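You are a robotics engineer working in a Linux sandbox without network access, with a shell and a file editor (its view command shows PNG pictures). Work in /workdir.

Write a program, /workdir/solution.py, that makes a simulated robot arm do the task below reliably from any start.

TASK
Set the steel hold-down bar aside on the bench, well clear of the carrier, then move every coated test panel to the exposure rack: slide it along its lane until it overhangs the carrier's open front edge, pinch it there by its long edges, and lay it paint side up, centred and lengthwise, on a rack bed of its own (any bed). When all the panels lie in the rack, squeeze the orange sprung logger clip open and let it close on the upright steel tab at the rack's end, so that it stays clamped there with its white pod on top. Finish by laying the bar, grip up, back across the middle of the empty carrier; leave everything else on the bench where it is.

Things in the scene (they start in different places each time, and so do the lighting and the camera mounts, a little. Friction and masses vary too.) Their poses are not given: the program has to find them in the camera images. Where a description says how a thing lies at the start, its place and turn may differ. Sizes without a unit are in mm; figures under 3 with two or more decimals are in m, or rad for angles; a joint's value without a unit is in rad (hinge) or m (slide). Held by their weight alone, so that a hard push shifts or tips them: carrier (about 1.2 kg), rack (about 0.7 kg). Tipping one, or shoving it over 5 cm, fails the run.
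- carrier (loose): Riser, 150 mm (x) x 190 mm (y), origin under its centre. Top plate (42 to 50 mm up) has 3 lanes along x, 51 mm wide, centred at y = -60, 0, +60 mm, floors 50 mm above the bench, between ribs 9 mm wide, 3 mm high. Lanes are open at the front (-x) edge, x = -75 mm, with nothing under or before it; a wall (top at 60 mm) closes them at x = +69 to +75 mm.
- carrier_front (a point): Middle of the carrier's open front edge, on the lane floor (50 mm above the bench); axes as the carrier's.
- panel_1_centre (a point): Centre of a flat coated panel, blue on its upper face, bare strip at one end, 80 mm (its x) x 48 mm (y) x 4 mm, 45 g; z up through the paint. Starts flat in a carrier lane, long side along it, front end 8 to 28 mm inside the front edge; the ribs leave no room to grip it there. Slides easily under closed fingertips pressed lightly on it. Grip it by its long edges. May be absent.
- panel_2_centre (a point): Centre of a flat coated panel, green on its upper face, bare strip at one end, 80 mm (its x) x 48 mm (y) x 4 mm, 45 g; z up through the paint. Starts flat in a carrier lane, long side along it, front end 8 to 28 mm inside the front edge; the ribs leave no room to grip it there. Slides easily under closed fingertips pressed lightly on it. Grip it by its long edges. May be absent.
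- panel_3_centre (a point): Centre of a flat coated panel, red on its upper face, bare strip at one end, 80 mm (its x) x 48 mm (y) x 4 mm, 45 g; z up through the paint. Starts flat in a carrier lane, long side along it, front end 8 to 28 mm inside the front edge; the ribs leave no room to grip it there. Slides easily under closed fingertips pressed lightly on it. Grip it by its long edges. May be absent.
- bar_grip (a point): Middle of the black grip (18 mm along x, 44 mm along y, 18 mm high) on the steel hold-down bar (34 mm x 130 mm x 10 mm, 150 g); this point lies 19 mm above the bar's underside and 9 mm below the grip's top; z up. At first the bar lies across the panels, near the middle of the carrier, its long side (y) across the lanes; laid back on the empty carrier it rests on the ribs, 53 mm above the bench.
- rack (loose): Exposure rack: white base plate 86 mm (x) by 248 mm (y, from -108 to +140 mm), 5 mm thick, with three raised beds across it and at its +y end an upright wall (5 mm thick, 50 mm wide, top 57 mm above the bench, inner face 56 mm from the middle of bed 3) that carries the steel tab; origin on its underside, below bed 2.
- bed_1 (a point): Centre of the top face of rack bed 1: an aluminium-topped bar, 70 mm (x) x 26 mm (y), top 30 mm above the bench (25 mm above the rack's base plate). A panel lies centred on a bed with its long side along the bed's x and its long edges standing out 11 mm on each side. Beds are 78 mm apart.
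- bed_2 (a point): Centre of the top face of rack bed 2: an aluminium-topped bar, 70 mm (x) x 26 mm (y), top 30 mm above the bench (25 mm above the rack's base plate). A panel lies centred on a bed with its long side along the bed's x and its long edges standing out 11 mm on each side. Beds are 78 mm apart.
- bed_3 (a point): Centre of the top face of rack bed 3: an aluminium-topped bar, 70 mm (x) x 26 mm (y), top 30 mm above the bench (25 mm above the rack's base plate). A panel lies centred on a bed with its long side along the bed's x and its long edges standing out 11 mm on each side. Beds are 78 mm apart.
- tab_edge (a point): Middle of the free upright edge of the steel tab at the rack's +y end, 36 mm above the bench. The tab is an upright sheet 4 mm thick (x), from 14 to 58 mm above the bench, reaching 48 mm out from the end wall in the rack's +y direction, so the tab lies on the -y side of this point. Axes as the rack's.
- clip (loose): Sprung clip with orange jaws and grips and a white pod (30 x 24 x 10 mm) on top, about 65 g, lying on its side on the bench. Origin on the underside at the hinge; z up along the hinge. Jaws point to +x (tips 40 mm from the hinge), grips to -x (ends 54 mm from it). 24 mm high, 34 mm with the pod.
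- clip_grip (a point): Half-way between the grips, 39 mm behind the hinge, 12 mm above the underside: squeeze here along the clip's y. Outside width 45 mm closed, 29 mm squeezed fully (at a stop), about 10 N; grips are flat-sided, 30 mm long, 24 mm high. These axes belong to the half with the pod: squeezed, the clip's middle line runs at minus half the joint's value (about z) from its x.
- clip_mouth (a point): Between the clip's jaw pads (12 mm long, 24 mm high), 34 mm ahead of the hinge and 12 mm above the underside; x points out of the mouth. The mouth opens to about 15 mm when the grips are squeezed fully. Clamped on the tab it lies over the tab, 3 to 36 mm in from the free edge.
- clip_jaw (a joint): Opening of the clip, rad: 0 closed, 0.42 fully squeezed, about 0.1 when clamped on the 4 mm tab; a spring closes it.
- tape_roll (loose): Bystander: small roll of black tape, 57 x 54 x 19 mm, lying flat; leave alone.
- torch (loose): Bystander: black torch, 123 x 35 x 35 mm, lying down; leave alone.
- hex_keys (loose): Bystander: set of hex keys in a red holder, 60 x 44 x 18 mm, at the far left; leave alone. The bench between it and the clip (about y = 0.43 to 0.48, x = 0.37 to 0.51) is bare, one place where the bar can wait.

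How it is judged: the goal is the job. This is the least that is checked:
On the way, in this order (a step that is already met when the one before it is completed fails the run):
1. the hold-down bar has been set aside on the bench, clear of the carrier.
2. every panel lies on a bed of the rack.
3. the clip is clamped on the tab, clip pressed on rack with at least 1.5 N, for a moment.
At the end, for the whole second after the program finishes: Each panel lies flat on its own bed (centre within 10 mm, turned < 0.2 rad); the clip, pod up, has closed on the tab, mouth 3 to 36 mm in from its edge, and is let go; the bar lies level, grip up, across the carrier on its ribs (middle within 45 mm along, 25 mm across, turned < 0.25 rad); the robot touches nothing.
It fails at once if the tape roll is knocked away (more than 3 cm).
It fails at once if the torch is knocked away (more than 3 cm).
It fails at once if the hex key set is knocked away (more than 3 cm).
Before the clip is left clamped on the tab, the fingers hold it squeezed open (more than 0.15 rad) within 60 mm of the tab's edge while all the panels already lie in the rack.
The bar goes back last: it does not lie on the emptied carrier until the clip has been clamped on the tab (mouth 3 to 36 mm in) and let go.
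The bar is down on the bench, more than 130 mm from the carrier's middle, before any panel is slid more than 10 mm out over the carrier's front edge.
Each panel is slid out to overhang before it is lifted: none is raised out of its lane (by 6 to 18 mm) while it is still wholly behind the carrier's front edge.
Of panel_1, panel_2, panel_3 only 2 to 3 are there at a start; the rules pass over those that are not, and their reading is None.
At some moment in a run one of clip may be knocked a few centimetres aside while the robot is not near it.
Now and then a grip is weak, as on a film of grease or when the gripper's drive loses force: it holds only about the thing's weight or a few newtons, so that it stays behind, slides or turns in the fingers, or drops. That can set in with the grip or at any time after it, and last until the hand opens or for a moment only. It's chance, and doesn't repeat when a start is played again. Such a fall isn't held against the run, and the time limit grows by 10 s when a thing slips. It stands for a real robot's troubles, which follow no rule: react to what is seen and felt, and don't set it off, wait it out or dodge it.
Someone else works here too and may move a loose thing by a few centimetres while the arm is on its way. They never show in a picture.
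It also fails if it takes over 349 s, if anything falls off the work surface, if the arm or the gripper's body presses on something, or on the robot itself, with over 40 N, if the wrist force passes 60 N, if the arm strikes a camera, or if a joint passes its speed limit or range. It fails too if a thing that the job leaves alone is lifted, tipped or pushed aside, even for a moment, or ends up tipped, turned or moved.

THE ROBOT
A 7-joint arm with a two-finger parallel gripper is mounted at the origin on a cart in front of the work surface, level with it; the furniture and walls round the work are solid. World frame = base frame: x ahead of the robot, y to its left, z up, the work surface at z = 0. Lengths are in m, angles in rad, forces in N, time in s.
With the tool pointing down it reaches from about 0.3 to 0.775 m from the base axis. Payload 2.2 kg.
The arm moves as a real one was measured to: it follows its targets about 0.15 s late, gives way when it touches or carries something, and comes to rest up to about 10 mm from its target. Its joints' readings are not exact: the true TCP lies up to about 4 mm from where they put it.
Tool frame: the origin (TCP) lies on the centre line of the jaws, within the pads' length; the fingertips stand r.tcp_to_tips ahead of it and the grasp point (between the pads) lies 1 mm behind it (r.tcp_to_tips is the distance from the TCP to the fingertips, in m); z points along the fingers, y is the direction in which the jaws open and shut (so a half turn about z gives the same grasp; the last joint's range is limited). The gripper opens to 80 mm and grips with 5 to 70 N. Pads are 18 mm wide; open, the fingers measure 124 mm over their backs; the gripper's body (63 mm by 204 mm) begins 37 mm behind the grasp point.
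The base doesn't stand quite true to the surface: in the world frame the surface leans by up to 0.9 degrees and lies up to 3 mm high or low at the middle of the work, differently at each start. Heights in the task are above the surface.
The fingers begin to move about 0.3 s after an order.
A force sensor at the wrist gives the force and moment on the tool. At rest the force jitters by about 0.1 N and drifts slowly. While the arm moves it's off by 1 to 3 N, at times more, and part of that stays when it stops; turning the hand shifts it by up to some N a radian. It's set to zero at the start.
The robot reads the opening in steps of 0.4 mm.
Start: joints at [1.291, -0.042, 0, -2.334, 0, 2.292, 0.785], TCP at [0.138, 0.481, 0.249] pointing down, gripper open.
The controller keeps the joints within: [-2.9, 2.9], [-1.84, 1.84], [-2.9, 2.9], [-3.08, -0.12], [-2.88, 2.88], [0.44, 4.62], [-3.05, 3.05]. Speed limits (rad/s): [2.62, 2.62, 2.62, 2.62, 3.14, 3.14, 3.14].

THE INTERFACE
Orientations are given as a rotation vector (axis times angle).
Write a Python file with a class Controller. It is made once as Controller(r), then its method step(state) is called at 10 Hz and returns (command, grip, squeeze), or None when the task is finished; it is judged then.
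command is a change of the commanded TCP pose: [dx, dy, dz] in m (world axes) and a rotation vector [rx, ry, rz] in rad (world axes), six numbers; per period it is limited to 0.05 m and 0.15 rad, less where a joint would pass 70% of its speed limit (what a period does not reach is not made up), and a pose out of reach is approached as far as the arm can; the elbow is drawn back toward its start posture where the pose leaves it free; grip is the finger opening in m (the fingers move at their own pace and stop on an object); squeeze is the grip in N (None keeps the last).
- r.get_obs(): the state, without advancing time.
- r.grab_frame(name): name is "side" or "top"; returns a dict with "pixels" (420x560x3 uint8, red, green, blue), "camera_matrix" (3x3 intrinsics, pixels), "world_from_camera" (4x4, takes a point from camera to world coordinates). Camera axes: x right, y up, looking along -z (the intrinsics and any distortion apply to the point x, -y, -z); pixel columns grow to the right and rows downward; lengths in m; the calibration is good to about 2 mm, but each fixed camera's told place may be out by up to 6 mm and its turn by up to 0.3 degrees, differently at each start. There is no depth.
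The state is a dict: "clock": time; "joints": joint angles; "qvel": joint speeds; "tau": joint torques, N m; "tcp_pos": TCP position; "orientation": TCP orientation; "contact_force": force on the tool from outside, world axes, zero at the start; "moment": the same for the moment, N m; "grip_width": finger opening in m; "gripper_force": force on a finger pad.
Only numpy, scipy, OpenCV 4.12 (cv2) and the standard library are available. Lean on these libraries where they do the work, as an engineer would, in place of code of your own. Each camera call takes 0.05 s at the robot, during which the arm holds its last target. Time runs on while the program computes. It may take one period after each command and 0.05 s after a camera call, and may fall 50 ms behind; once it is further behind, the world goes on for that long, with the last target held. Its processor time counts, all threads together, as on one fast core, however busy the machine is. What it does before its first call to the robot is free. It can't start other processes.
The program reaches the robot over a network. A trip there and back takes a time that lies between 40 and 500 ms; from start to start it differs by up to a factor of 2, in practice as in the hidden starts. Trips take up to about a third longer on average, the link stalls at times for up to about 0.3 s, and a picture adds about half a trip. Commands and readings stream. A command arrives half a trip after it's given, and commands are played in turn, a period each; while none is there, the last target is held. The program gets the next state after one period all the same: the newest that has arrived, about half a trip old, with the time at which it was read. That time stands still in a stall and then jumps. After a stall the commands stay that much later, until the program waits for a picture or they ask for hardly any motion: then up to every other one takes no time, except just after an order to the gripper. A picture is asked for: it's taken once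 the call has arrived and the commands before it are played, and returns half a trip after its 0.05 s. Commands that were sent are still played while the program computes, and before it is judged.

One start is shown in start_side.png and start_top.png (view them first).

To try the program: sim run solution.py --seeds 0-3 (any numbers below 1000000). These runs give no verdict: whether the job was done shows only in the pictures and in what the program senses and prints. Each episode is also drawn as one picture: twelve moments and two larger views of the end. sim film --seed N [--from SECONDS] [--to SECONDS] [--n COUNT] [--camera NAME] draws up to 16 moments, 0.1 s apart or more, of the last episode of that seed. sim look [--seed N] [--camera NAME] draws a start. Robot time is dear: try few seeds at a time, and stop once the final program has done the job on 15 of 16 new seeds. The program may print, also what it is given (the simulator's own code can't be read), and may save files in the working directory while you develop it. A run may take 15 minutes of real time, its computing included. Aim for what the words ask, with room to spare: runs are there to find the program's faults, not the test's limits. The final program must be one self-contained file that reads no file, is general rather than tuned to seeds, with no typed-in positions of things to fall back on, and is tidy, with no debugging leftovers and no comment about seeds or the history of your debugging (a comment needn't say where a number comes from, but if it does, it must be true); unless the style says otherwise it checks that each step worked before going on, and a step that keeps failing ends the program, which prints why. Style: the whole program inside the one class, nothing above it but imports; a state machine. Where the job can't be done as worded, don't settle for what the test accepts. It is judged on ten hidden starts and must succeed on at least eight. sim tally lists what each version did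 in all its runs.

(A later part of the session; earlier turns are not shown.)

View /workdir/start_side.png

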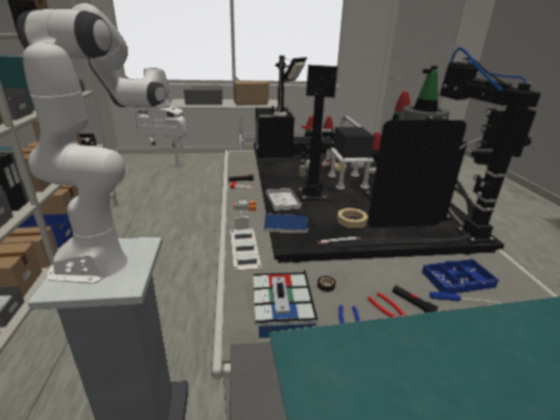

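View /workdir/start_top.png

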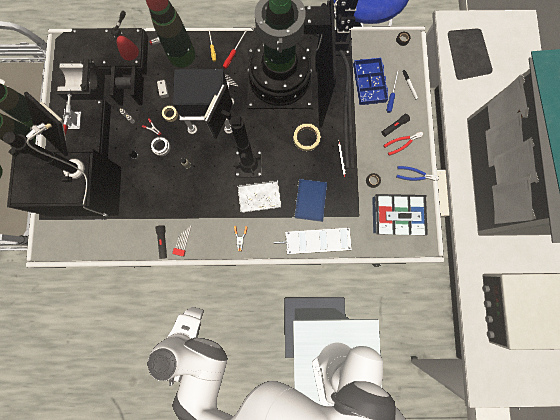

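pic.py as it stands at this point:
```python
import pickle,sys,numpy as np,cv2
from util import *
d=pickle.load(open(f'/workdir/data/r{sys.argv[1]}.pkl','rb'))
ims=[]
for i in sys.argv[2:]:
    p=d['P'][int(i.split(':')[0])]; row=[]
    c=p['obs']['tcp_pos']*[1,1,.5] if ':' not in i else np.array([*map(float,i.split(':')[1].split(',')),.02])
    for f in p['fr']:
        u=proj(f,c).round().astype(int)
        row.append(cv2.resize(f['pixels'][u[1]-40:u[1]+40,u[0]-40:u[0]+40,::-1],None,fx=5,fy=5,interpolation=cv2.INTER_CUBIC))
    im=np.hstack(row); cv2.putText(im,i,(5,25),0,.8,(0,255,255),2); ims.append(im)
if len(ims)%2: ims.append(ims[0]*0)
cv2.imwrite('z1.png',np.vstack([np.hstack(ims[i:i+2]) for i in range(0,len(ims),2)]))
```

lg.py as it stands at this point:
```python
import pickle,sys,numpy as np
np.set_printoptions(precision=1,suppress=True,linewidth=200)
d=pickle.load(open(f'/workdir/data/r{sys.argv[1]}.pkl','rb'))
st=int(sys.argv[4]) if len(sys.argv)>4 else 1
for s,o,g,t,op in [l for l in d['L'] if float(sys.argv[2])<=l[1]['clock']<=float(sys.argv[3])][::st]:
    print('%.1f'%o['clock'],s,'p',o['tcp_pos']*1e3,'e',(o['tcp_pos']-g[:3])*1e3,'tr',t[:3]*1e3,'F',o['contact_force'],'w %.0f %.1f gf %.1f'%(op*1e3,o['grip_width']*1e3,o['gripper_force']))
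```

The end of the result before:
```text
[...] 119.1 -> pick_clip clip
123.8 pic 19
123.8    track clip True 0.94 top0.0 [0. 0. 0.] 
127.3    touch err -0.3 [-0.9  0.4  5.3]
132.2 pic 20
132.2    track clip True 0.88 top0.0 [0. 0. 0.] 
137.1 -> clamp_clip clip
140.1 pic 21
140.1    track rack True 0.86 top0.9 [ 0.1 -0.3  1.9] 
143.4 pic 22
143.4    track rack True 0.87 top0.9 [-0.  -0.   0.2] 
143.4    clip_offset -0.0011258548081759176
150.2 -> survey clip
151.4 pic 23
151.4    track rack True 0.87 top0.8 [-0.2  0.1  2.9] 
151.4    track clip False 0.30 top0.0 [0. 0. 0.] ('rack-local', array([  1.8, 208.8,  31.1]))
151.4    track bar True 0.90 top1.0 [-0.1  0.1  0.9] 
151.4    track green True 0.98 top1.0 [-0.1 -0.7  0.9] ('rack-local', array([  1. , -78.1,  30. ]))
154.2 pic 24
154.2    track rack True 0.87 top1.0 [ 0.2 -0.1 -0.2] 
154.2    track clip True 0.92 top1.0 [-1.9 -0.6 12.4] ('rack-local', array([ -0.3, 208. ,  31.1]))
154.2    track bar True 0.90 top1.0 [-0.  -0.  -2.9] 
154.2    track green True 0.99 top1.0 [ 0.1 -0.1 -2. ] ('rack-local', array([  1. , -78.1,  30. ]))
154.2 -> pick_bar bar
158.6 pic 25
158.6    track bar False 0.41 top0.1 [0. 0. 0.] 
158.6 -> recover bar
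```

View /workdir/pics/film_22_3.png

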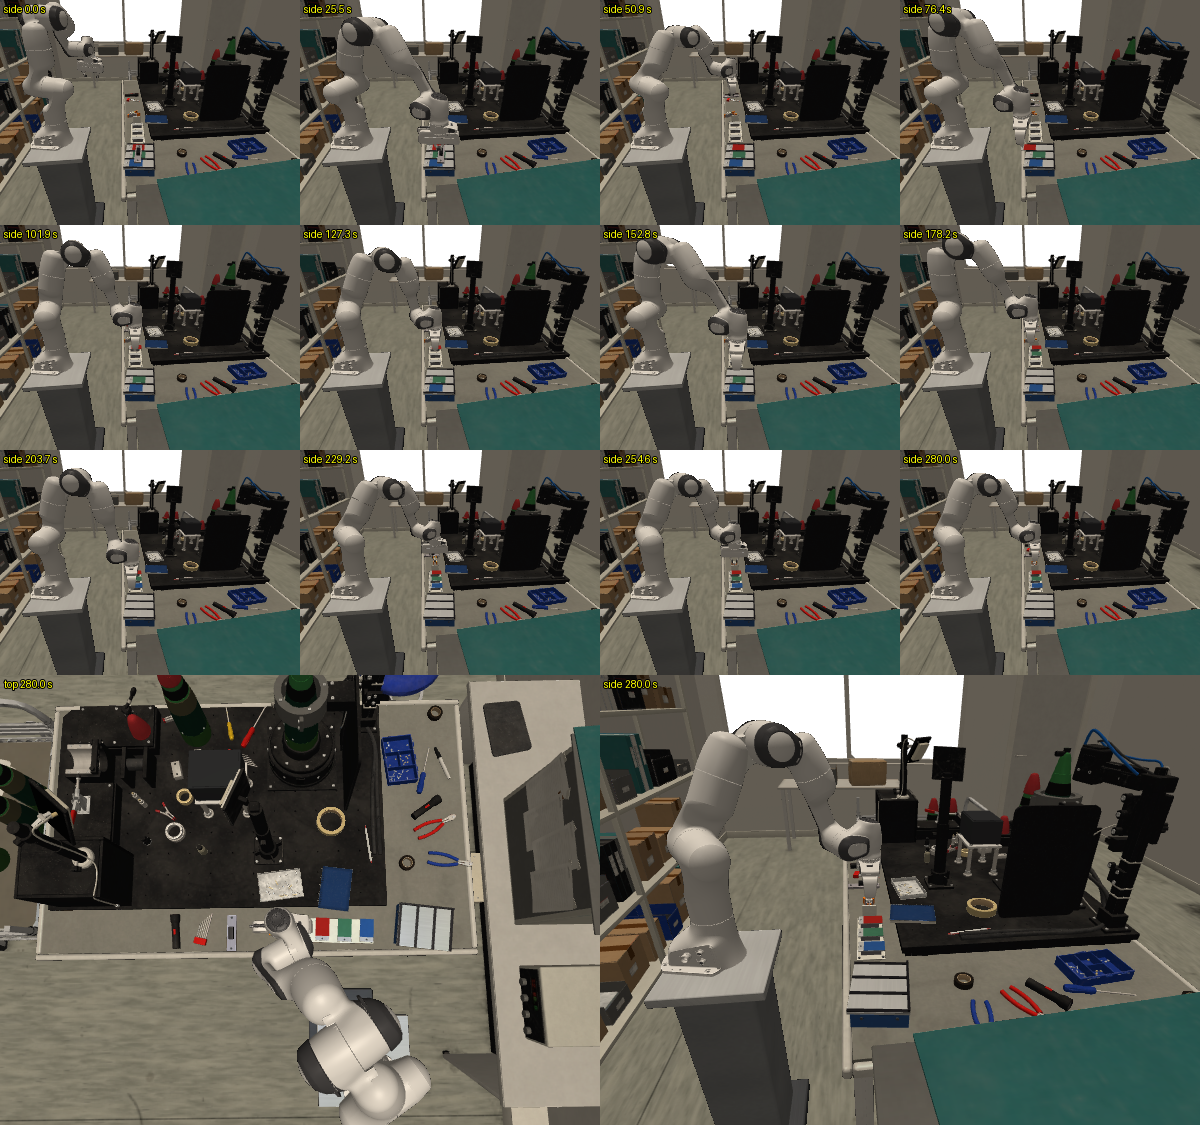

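```bash
cd /workdir; python3 pic.py 1 20 21 22:.42,.18 27 28 29 30 31:.44,.18; cp z1.png z2.png; python3 pic.py 2 14 15 17 18 19 20:.45,-.02 27:.46,.24 28;  python3 lg.py 2 91 95 2; python3 lg.py 2 101 108 2;python3 lg.py 2 110 114 2; python3 lg.py 1 142 145.5 2; python3 lg.py 4 86.5 89.6
```

View /workdir/z2.png

View /workdir/z1.png

```text
91.1 lay_panel p [465.3 -46.8  37.3] e [-4.5  0.3 -4.1] tr [ 7.1 -1.2 -3.6] F [-3.   0.3  0. ] w 0 47.2 gf 40.0
91.3 lay_panel p [465.6 -46.9  37.4] e [-4.3  0.2 -4. ] tr [ 8.2 -1.2 -3. ] F [-5.1  0.2 -0.6] w 0 47.2 gf 40.0
91.5 lay_panel p [465.7 -46.9  37.4] e [-4.1  0.2 -4. ] tr [ 9.6 -1.3 -1.8] F [-6.4  0.5 -1.2] w 0 47.2 gf 40.0
91.7 lay_panel p [465.8 -46.9  37.4] e [-4.   0.2 -4. ] tr [10.8 -1.4 -0.2] F [-7.1  0.7 -1.6] w 0 47.2 gf 40.0
91.9 lay_panel p [466.1 -46.9  37.4] e [-3.7  0.2 -4. ] tr [11.8 -1.4  0.7] F [-8.2  0.7 -1.7] w 0 47.2 gf 40.0
92.1 lay_panel p [466.4 -46.8  37.4] e [-3.5  0.3 -3.9] tr [12.9 -1.5  2. ] F [-9.2  1.  -1.8] w 0 47.2 gf 40.0
92.2 lay_panel p [466.5 -46.7  37.5] e [-3.3  0.4 -3.9] tr [13.9 -1.7  3.3] F [-10.2   0.6  -2. ] w 0 47.2 gf 40.0
92.5 lay_panel p [466.7 -46.7  37.5] e [-3.2  0.4 -3.9] tr [14.  -1.8  4.3] F [-10.8   0.8  -2.5] w 0 47.2 gf 40.0
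92.7 lay_panel p [466.8 -46.7  37.5] e [-3.1  0.4 -3.8] tr [14.  -1.9  5.6] F [-11.3   1.1  -2.1] w 0 47.2 gf 40.0
92.9 lay_panel p [466.9 -46.7  37.5] e [-3.   0.4 -1.6] tr [14.  -2.1  5.6] F [-11.7   0.8  -2.4] w 0 47.2 gf 40.0
93.1 lay_panel p [467.  -46.7  37.5] e [-2.9  0.4  0.7] tr [14.  -2.2  5.6] F [-11.6   1.1  -2.2] w 0 47.2 gf 40.0
93.2 lay_panel p [467.  -46.8  37.4] e [-2.9  0.3  2.9] tr [14.  -2.3  5.6] F [-11.    1.2  -1.9] w 0 47.2 gf 40.0
93.5 lay_panel p [467.  -46.8  37.3] e [-2.9  0.3  5.1] tr [14.  -2.4  5.6] F [-10.4   0.5  -2.2] w 0 47.2 gf 40.0
93.7 lay_panel p [467.  -46.9  37.2] e [-2.9  0.2  7.3] tr [14.  -2.4  5.6] F [-10.    0.7  -2. ] w 0 47.2 gf 40.0
93.9 lay_panel p [467.1 -47.   36.6] e [-2.8  0.1  9. ] tr [14.  -2.4  5.6] F [-9.6  0.2 -1.4] w 0 47.2 gf 40.0
94.0 lay_panel p [467.4 -47.2  35.6] e [-2.5 -0.1 10.2] tr [14.  -2.3  5.6] F [-9.4  0.3 -0.6] w 0 47.2 gf 40.0
94.3 lay_panel p [467.6 -47.3  34.7] e [-2.3 -0.1  9.3] tr [14.  -2.3  5.6] F [-9.2  0.1  0.9] w 0 47.2 gf 40.0
94.5 lay_panel p [467.7 -47.3  34.2] e [-2.2 -0.2  0.9] tr [14.  -2.3  5.6] F [-9.8  0.4  2.9] w 58 47.2 gf 40.0
94.7 lay_panel p [467.7 -47.3  34.2] e [-2.1 -0.2  0.9] tr [14.  -2.3  5.6] F [-10.7   0.6   2.6] w 58 47.2 gf 40.0
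94.9 lay_panel p [468.9 -47.4  34.8] e [-0.9 -0.3  1.5] tr [14.  -2.3  5.6] F [-3.  -0.2 -0.8] w 58 49.5 gf 0.0
101.1 pick_panel p [475.5 -43.5  77.4] e [-0.3  0.7 13.5] tr [ 5.9 -1.1 -3.2] F [-0.8 -0.2  0.2] w 62 62.0 gf 0.0
101.3 pick_panel p [474.9 -43.5  74.2] e [-0.9  1.  18.6] tr [ 6.5 -1.3 -3.7] F [-0.8 -0.4  0.7] w 62 62.0 gf 0.0
101.5 pick_panel p [473.9 -43.5  64.4] e [-1.8  1.1 13. ] tr [ 7.1 -1.5 -3.8] F [-1.3 -0.6  0.4] w 62 62.0 gf 0.0
101.7 pick_panel p [474.8 -43.7  55.5] e [-0.9  0.9  4.1] tr [ 7.2 -1.8 -3.4] F [ 0.1 -1.3  0.2] w 62 62.0 gf 0.0
101.9 pick_panel p [476.2 -44.   50. ] e [0.5 0.7 0.4] tr [ 6.8 -2.  -3.9] F [-0.7 -0.2 -0.8] w 62 62.0 gf 0.0
102.1 pick_panel p [477.5 -44.2  50.5] e [1.8 0.5 4.6] tr [ 6.  -2.1 -3.6] F [-0.5 -0.2  0.1] w 62 62.0 gf 0.0
102.3 pick_panel p [477.1 -44.1  49.7] e [1.4 0.6 7.4] tr [ 5.7 -2.3 -3.8] F [-0.7 -0.5 -0. ] w 62 62.0 gf 0.0
102.5 pick_panel p [476.1 -43.9  46.1] e [0.3 0.7 7.4] tr [ 5.9 -2.6 -4.1] F [-0.4 -0.2 -0.2] w 62 62.0 gf 0.0
102.7 pick_panel p [475.4 -44.   42.2] e [-0.4  0.7  7.2] tr [ 6.  -2.7 -3.9] F [-0.4 -0.6  0.1] w 62 62.0 gf 0.0
102.9 pick_panel p [475.  -44.1  38.8] e [-0.7  0.5  7.3] tr [ 6.3 -2.8 -3.9] F [-1.  -0.4 -0.2] w 62 62.0 gf 0.0
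103.1 pick_panel p [475.2 -44.3  35.3] e [-0.5  0.3  3.9] tr [ 6.5 -2.9 -4.1] F [-1.2 -0.3 -0.3] w 62 62.0 gf 0.0
103.3 pick_panel p [475.5 -44.4  32.1] e [-0.3  0.2  0.6] tr [ 6.4 -3.  -4.3] F [-1.1  0.   0.1] w 62 62.0 gf 0.0
103.5 pick_panel p [476.1 -44.6  30.8] e [ 0.4  0.1 -0.6] tr [ 6.4 -3.  -4.3] F [-0.6 -0.1 -0.3] w 0 62.0 gf 0.0
103.7 pick_panel p [476.3 -44.6  30.9] e [ 0.6  0.  -0.5] tr [ 6.4 -3.  -4.3] F [-0.7 -0.1 -0.2] w 0 62.0 gf 0.0
103.9 pick_panel p [476.3 -44.6  30.9] e [ 0.6  0.  -0.5] tr [ 6.4 -3.  -4.3] F [-0.7 -0.1  0.1] w 0 59.7 gf 0.0
104.1 pick_panel p [476.3 -44.7  30.9] e [ 0.6 -0.  -0.5] tr [ 6.4 -3.  -4.3] F [-0.5 -0.2 -0.1] w 0 47.2 gf 40.0
104.3 pick_panel p [476.3 -44.7  30.9] e [ 0.6 -0.  -0.5] tr [ 6.4 -3.  -4.3] F [-0.7 -0.3 -0.2] w 0 47.2 gf 40.0
104.5 pick_panel p [476.3 -44.7  30.9] e [ 0.6 -0.  -0.5] tr [ 6.4 -3.  -4.3] F [-0.6 -0.1  0.1] w 0 47.2 gf 40.0
104.7 pick_panel p [476.3 -44.7  30.9] e [ 0.6 -0.  -7.4] tr [ 6.1 -2.9 -4. ] F [-0.4 -0.5 -0.1] w 0 47.2 gf 40.0
104.9 pick_panel p [476.4 -44.7  30.9] e [  0.6  -0.  -17.9] tr [ 5.9 -2.9 -3.9] F [-0.5  0.1 -0.4] w 0 47.2 gf 40.0
105.1 lay_panel p [478.7 -44.9  32.1] e [  1.6  -0.  -21.1] tr [ 4.7 -2.8 -3.5] F [-0.3 -0.5 -0.9] w 0 47.2 gf 40.0
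105.3 lay_panel p [483.4 -45.4  38.6] e [  0.8   0.5 -24.9] tr [ 1.7 -2.5 -0.7] F [-0.2 -0.  -0.7] w 0 47.2 gf 40.0
105.5 lay_panel p [486.1 -45.7  44.7] e [  2.2   0.5 -21.2] tr [-1.5 -2.1  1.4] F [-1.   0.1 -2.5] w 0 47.2 gf 40.0
105.7 lay_panel p [483.8 -45.5  49.7] e [ -0.1   0.7 -16.2] tr [-1.7 -2.3  3.5] F [ 0.2 -0.2 -9.1] w 0 47.2 gf 40.0
105.9 lay_panel p [481.9 -45.4  54.2] e [ -1.9   0.8 -11.7] tr [ 0.6 -2.8  6.7] F [-0.5 -0.3 -7.6] w 0 47.2 gf 40.0
106.7 lay_panel p [482.2 -45.5  58.8] e [-1.7  0.7  0. ] tr [ 0.  -2.8  4.9] F [-1.7 -0.2 -8.7] w 0 47.2 gf 40.0
106.9 lay_panel p [482.2 -45.5  58.8] e [-1.8  0.7  7.2] tr [ 0.5 -3.   4.7] F [-1.1 -0.3 -8.4] w 0 47.2 gf 40.0
107.1 lay_panel p [480.4 -45.3  57.7] e [-3.6  0.9 13.3] tr [ 2.5 -3.4  6.4] F [-0.4 -0.8 -4.9] w 0 47.2 gf 40.0
107.3 lay_panel p [479.3 -45.3  56. ] e [-4.8  1.  11.6] tr [ 3.8 -3.6  5.3] F [-0.8  0.1 -1.6] w 0 47.2 gf 40.0
107.5 recover p [479.9 -45.6  54.6] e [ 0.7 -0.3 -0.8] tr [ 1.8 -3.2  5.6] F [-0.8 -0.5 -0.8] w 0 47.2 gf 40.0
107.7 recover p [481.1 -45.9  53.9] e [ 1.9 -0.6 -1.4] tr [ 1.4 -3.1  7. ] F [-0.2 -0.  -1. ] w 0 47.2 gf 40.0
107.9 recover p [481.7 -45.9  54.9] e [ 2.5 -0.6 -2.5] tr [ 0.8 -2.9  6.1] F [-0.9  0.1 -2. ] w 0 47.2 gf 40.0
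110.1 lay_panel p [478.2 -45.8  72.2] e [-5.8  0.5 13.4] tr [ 5.4 -2.7  2.6] F [-2.9 -0.1 -0.3] w 0 47.2 gf 40.0
110.3 lay_panel p [478.1 -45.8  71.9] e [-5.8  0.4 20.3] tr [ 6.9 -2.7  0.7] F [-3.  -0.   0.3] w 0 47.2 gf 40.0
110.5 lay_panel p [478.1 -45.7  65.3] e [-5.7  0.5 20.8] tr [ 9.1 -3.   0.3] F [-3.9  0.4  0. ] w 0 47.2 gf 40.0
110.7 lay_panel p [481.9 -46.   56.4] e [-1.9  0.2 15.5] tr [ 9.1 -3.   0.4] F [-0.6  0.6 -1. ] w 0 47.2 gf 40.0
110.9 lay_panel p [485.7 -46.3  47.9] e [ 1.8 -0.1  7. ] tr [ 7.3 -2.8  0.5] F [-0.2  0.4 -0.9] w 0 47.2 gf 40.0
111.1 lay_panel p [486.5 -46.4  43.5] e [ 2.7 -0.2  2.6] tr [ 7.1 -2.8 -0.7] F [-0.5 -0.2 -0.1] w 0 47.2 gf 40.0
111.3 lay_panel p [486.7 -46.4  43.5] e [ 2.8 -0.2  2.6] tr [ 6.1 -2.7 -1.6] F [-0.5 -0.2  0.1] w 0 47.2 gf 40.0
111.5 lay_panel p [486.7 -46.4  43.5] e [ 2.8 -0.2  2.6] tr [ 5.  -2.7 -2. ] F [-0.4 -0.3 -0.1] w 0 47.2 gf 40.0
111.7 lay_panel p [486.5 -46.4  43.2] e [ 2.7 -0.2  2.4] tr [ 4.5 -2.6 -2.9] F [-0.2 -0.1  0.6] w 0 47.2 gf 40.0
111.9 lay_panel p [486.4 -46.4  43.1] e [ 2.6 -0.2  2.2] tr [ 3.6 -2.6 -3.6] F [ 0.1 -0.3  0.8] w 0 47.2 gf 40.0
112.1 lay_panel p [486.3 -46.3  42.9] e [ 2.5 -0.2  2. ] tr [ 2.8 -2.5 -4.1] F [ 0.4 -0.6  1.4] w 0 47.2 gf 40.0
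112.3 lay_panel p [486.2 -46.4  42.6] e [ 2.4 -0.2  1.7] tr [ 2.1 -2.5 -4.6] F [ 0.  -0.4  1.7] w 0 47.2 gf 40.0
112.5 lay_panel p [486.2 -46.3  42.5] e [ 2.3 -0.1  1.6] tr [ 1.4 -2.4 -5.1] F [ 0.6 -0.2  1.9] w 0 47.2 gf 40.0
112.7 lay_panel p [486.  -46.3  42.2] e [ 2.2 -0.1  1.4] tr [ 0.7 -2.4 -5.5] F [ 0.8 -0.3  2.6] w 0 47.2 gf 40.0
112.9 lay_panel p [485.8 -46.3  42.1] e [ 1.9 -0.1  1.2] tr [ 0.2 -2.4 -5.8] F [ 0.8 -0.4  2.8] w 0 47.2 gf 40.0
113.1 lay_panel p [485.5 -46.3  41.9] e [ 1.7 -0.1  2.2] tr [-0.3 -2.3 -6. ] F [ 0.6 -0.4  3.1] w 0 47.2 gf 40.0
113.3 lay_panel p [485.3 -46.3  41.8] e [ 1.5 -0.2  4.4] tr [-0.7 -2.3 -6. ] F [ 1.3 -0.4  3.4] w 0 47.2 gf 40.0
113.5 lay_panel p [485.  -46.4  41.5] e [ 1.2 -0.2  6.3] tr [-1.  -2.2 -6. ] F [ 1.1 -0.1  4.3] w 0 47.2 gf 40.0
113.7 lay_panel p [484.8 -46.4  40.7] e [ 1.  -0.2  6.6] tr [-1.3 -2.1 -6. ] F [0.8 0.  5.7] w 0 47.2 gf 40.0
113.9 recover p [484.7 -46.4  40. ] e [0. 0. 0.] tr [-1.2 -2.2 -6. ] F [-0.2  0.3  7.6] w 0 47.2 gf 40.0
142.4 pick_clip p [438.6 195.3  58.1] e [-0.1  1.4  4.9] tr [ 2.9  0.4 -5.4] F [-1.5  0.1  0.5] w 64 63.9 gf 0.0
142.6 pick_clip p [438.6 195.3  58.1] e [-3.1  3.9 12.3] tr [ 2.4  0.3 -5.7] F [-1.4  0.1  0.4] w 64 63.9 gf 0.0
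142.8 pick_clip p [436.9 194.   54.5] e [-4.8  2.6  8.7] tr [ 3.4  0.4 -5.9] F [-1.6 -0.1  0.5] w 64 63.9 gf 0.0
143.0 pick_clip p [436.8 189.6  45.9] e [-4.9 -1.9  0.1] tr [ 5.8  1.4 -5.9] F [-1.4  0.2  0.6] w 64 63.9 gf 0.0
143.1 pick_clip p [438.8 189.3  42.7] e [-2.9 -2.1 -3.1] tr [ 5.8  2.2 -4. ] F [-2.9 -0.   0.7] w 64 63.9 gf 0.4
143.4 pick_clip p [440.9 190.1  43.4] e [-0.8 -1.4 -2.4] tr [ 5.6  2.2 -3.6] F [-2.6 -0.4 -0.3] w 64 63.9 gf 0.3
143.6 pick_clip p [442.  190.6  43.8] e [ 0.3 -0.8 -2. ] tr [ 5.8  2.5 -3.3] F [-2.2  0.2  0.1] w 64 63.9 gf 0.2
143.7 pick_clip p [442.4 191.4  44. ] e [ 0.6 -0.1  1.9] tr [ 5.3  2.4 -3.6] F [-2.2 -0.1  0. ] w 64 63.9 gf 0.2
143.9 pick_clip p [442.6 191.7  44.2] e [0.9 0.3 5.7] tr [ 5.   2.2 -3.7] F [-2.7 -0.3  0.1] w 64 63.9 gf 0.2
144.1 pick_clip p [442.6 192.2  43.7] e [0.9 0.8 8.8] tr [ 4.9  1.9 -3.5] F [-2.1 -0.2  0.6] w 64 63.9 gf 0.1
144.4 pick_clip p [442.  192.3  39.8] e [0.2 0.8 8.5] tr [ 4.8  1.6 -3.4] F [-2.1  1.   0.1] w 64 63.9 gf 0.0
144.6 pick_clip p [441.4 191.9  35.8] e [-0.3  0.4  8.2] tr [ 5.1  1.6 -3.4] F [-1.7 -0.4  0.1] w 64 63.9 gf 0.0
144.8 pick_clip p [441.5 191.9  33.9] e [-0.2  0.5  8.2] tr [ 5.1  1.5 -3.7] F [-2.7 -0.1  3.3] w 64 63.9 gf 1.4
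145.0 recover p [441.7 192.2  33.4] e [0. 0. 0.] tr [ 5.   1.4 -4.3] F [-3.5 -0.5  6.8] w 64 63.9 gf 3.2
145.2 recover p [441.8 192.5  33. ] e [ 0.1  0.3 -0.4] tr [ 5.1  1.4 -3.4] F [-3.8 -0.1  8.5] w 64 63.9 gf 4.0
145.4 recover p [442.1 192.7  33.1] e [ 0.5  0.5 -0.3] tr [ 4.9  1.1 -3.7] F [-4.4 -0.5  6.4] w 64 63.9 gf 3.3
86.6 pick_panel p [ 440.5 -217.9   62.9] e [-0.2 -0.1  3.6] tr [ 5.8 -5.2 -3.1] F [-0.1  1.4 -0.3] w 68 68.0 gf 0.0
86.7 pick_panel p [ 440.6 -217.9   61.1] e [-0.1 -0.2  1.9] tr [ 5.8 -5.1 -3.1] F [ 0.6  1.3 -0.2] w 68 68.0 gf 0.0
86.8 pick_panel p [ 440.7 -218.    59.8] e [-0.  -0.2  0.5] tr [ 5.8 -5.1 -3.1] F [-0.1  1.6 -0.2] w 0 68.0 gf 0.0
86.9 pick_panel p [ 440.9 -218.1   59.3] e [ 0.2 -0.3  0.1] tr [ 5.8 -5.1 -3.1] F [ 0.3  1.4 -0.2] w 0 68.0 gf 0.0
87.0 pick_panel p [ 441.2 -218.2   59.5] e [ 0.5 -0.4  0.2] tr [ 5.8 -5.1 -3.1] F [0.3 1.8 0. ] w 0 68.0 gf 0.0
87.1 pick_panel p [ 441.3 -218.2   59.5] e [ 0.6 -0.5  0.3] tr [ 5.8 -5.1 -3.1] F [ 0.4  1.5 -0.2] w 0 68.0 gf 0.0
87.2 pick_panel p [ 441.3 -218.2   59.6] e [ 0.6 -0.4  0.3] tr [ 5.8 -5.1 -3.1] F [ 0.5  1.6 -0.1] w 0 68.0 gf 0.0
87.3 pick_panel p [ 441.3 -218.2   59.5] e [ 0.6 -0.5  0.3] tr [ 5.8 -5.1 -3.1] F [0.2 1.5 0.1] w 0 68.0 gf 0.0
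87.4 pick_panel p [ 441.3 -218.3   59.5] e [ 0.6 -0.5  0.3] tr [ 5.8 -5.1 -3.1] F [0.1 1.6 0.1] w 0 62.4 gf 0.0
87.5 pick_panel p [ 441.3 -218.3   59.5] e [ 0.6 -0.5  0.3] tr [ 5.8 -5.1 -3.1] F [ 0.2  1.5 -0.4] w 0 54.1 gf 0.0
87.6 pick_panel p [ 441.3 -218.3   59.5] e [ 0.6 -0.5  0.3] tr [ 5.8 -5.1 -3.1] F [ 0.5  1.5 -0.3] w 0 47.2 gf 40.0
87.7 pick_panel p [ 441.3 -218.3   59.5] e [ 0.6 -0.5  0.3] tr [ 5.8 -5.1 -3.1] F [ 0.2  1.5 -0.1] w 0 47.2 gf 40.0
87.8 pick_panel p [ 441.3 -218.3   59.5] e [ 0.6 -0.5  0.3] tr [ 5.8 -5.1 -3.1] F [ 0.4  1.6 -0.3] w 0 47.6 gf 12.9
87.9 pick_panel p [ 441.3 -218.3   59.5] e [ 0.6 -0.5  0.3] tr [ 5.8 -5.1 -3.1] F [ 0.5  1.5 -0.2] w 0 47.6 gf 11.6
88.0 pick_panel p [ 441.3 -218.3   59.5] e [ 0.6 -0.5 -1.8] tr [ 5.6 -4.9 -3.2] F [0.5 1.4 0. ] w 0 47.6 gf 11.6
88.1 pick_panel p [ 441.3 -218.3   59.5] e [ 0.6 -0.5 -6.9] tr [ 5.4 -4.8 -3.2] F [ 0.5  1.7 -0.3] w 0 47.6 gf 11.6
88.2 pick_panel p [ 441.3 -218.3   59.5] e [  0.6  -0.5 -12.9] tr [ 5.4 -4.7 -3.3] F [ 0.5  1.7 -0. ] w 0 47.6 gf 11.6
88.3 pick_panel p [ 441.3 -218.3   59.5] e [  0.6  -0.5 -17.9] tr [ 5.3 -4.7 -3.3] F [ 0.5  1.6 -0.1] w 0 47.6 gf 11.6
88.4 pick_panel p [ 441.4 -218.4   59.6] e [  0.7  -0.6 -19.9] tr [ 5.2 -4.6 -3.4] F [ 0.2  1.7 -0.1] w 0 47.6 gf 11.6
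88.5 lay_panel p [ 442.3 -218.7   60.2] e [  2.4  -4.8 -19.4] tr [ 4.7 -4.4 -2.8] F [-0.   1.5 -0.7] w 0 47.6 gf 11.6
88.6 lay_panel p [ 444.6 -219.8   61.9] e [  6.7 -16.5 -17.7] tr [ 3.5 -3.7 -1.2] F [ 0.7  1.2 -0.9] w 0 47.6 gf 11.6
88.7 lay_panel p [ 446.7 -220.8   65.4] e [ 12.  -33.7 -14.3] tr [ 3.5 -3.7 -1.2] F [ 0.4  1.2 -0.6] w 0 47.6 gf 11.6
88.8 lay_panel p [ 448.7 -221.7   69.6] e [ 18.  -54.8 -10.1] tr [ 3.5 -3.7 -1.2] F [ 0.2  0.9 -0.5] w 0 47.6 gf 11.6
88.9 lay_panel p [ 449.6 -221.1   71.9] e [ 23.4 -77.1  -7.9] tr [ 3.5 -3.7 -1.2] F [ 0.4  1.1 -0.2] w 0 47.6 gf 11.6
89.0 lay_panel p [ 447.7 -215.3   71.7] e [ 26.4 -95.6  -8.1] tr [ 3.5 -3.7 -1.2] F [-0.5 -3.  -0.4] w 0 48.0 gf 11.5
89.1 lay_panel p [ 444.5 -204.6   70.9] e [  27.9 -109.2   -9. ] tr [ 3.5 -3.7 -1.2] F [-0.7  0.4  0.3] w 0 47.6 gf 11.6
89.2 lay_panel p [ 440.8 -183.2   70.3] e [  28.7 -110.7   -9.7] tr [ 3.5 -3.7 -1.2] F [ 1.5  0.9 -0.5] w 0 47.6 gf 11.6
89.3 recover p [ 437.4 -163.2   70.3] e [0. 0. 0.] tr [ 3.5 -3.7 -1.2] F [ 0.2  2.3 -0.4] w 0 42.0 gf 0.0
89.4 recover p [ 432.4 -135.7   71.1] e [-5.  27.5  0.8] tr [ 1.9 -5.3  0.4] F [-0.1  0.7 -0.8] w 0 20.4 gf 0.0
89.5 recover p [ 427.1 -110.6   71.7] e [-10.3  52.6   1.4] tr [ 1.9 -5.3  0.4] F [0.4 1.  1.4] w 0 3.8 gf 0.0
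89.6 recover p [421.1 -85.   72.2] e [-16.3  78.1   1.8] tr [ 1.9 -5.3  0.4] F [ 0.4  3.9 -0.2] w 0 0.4 gf 0.0
```

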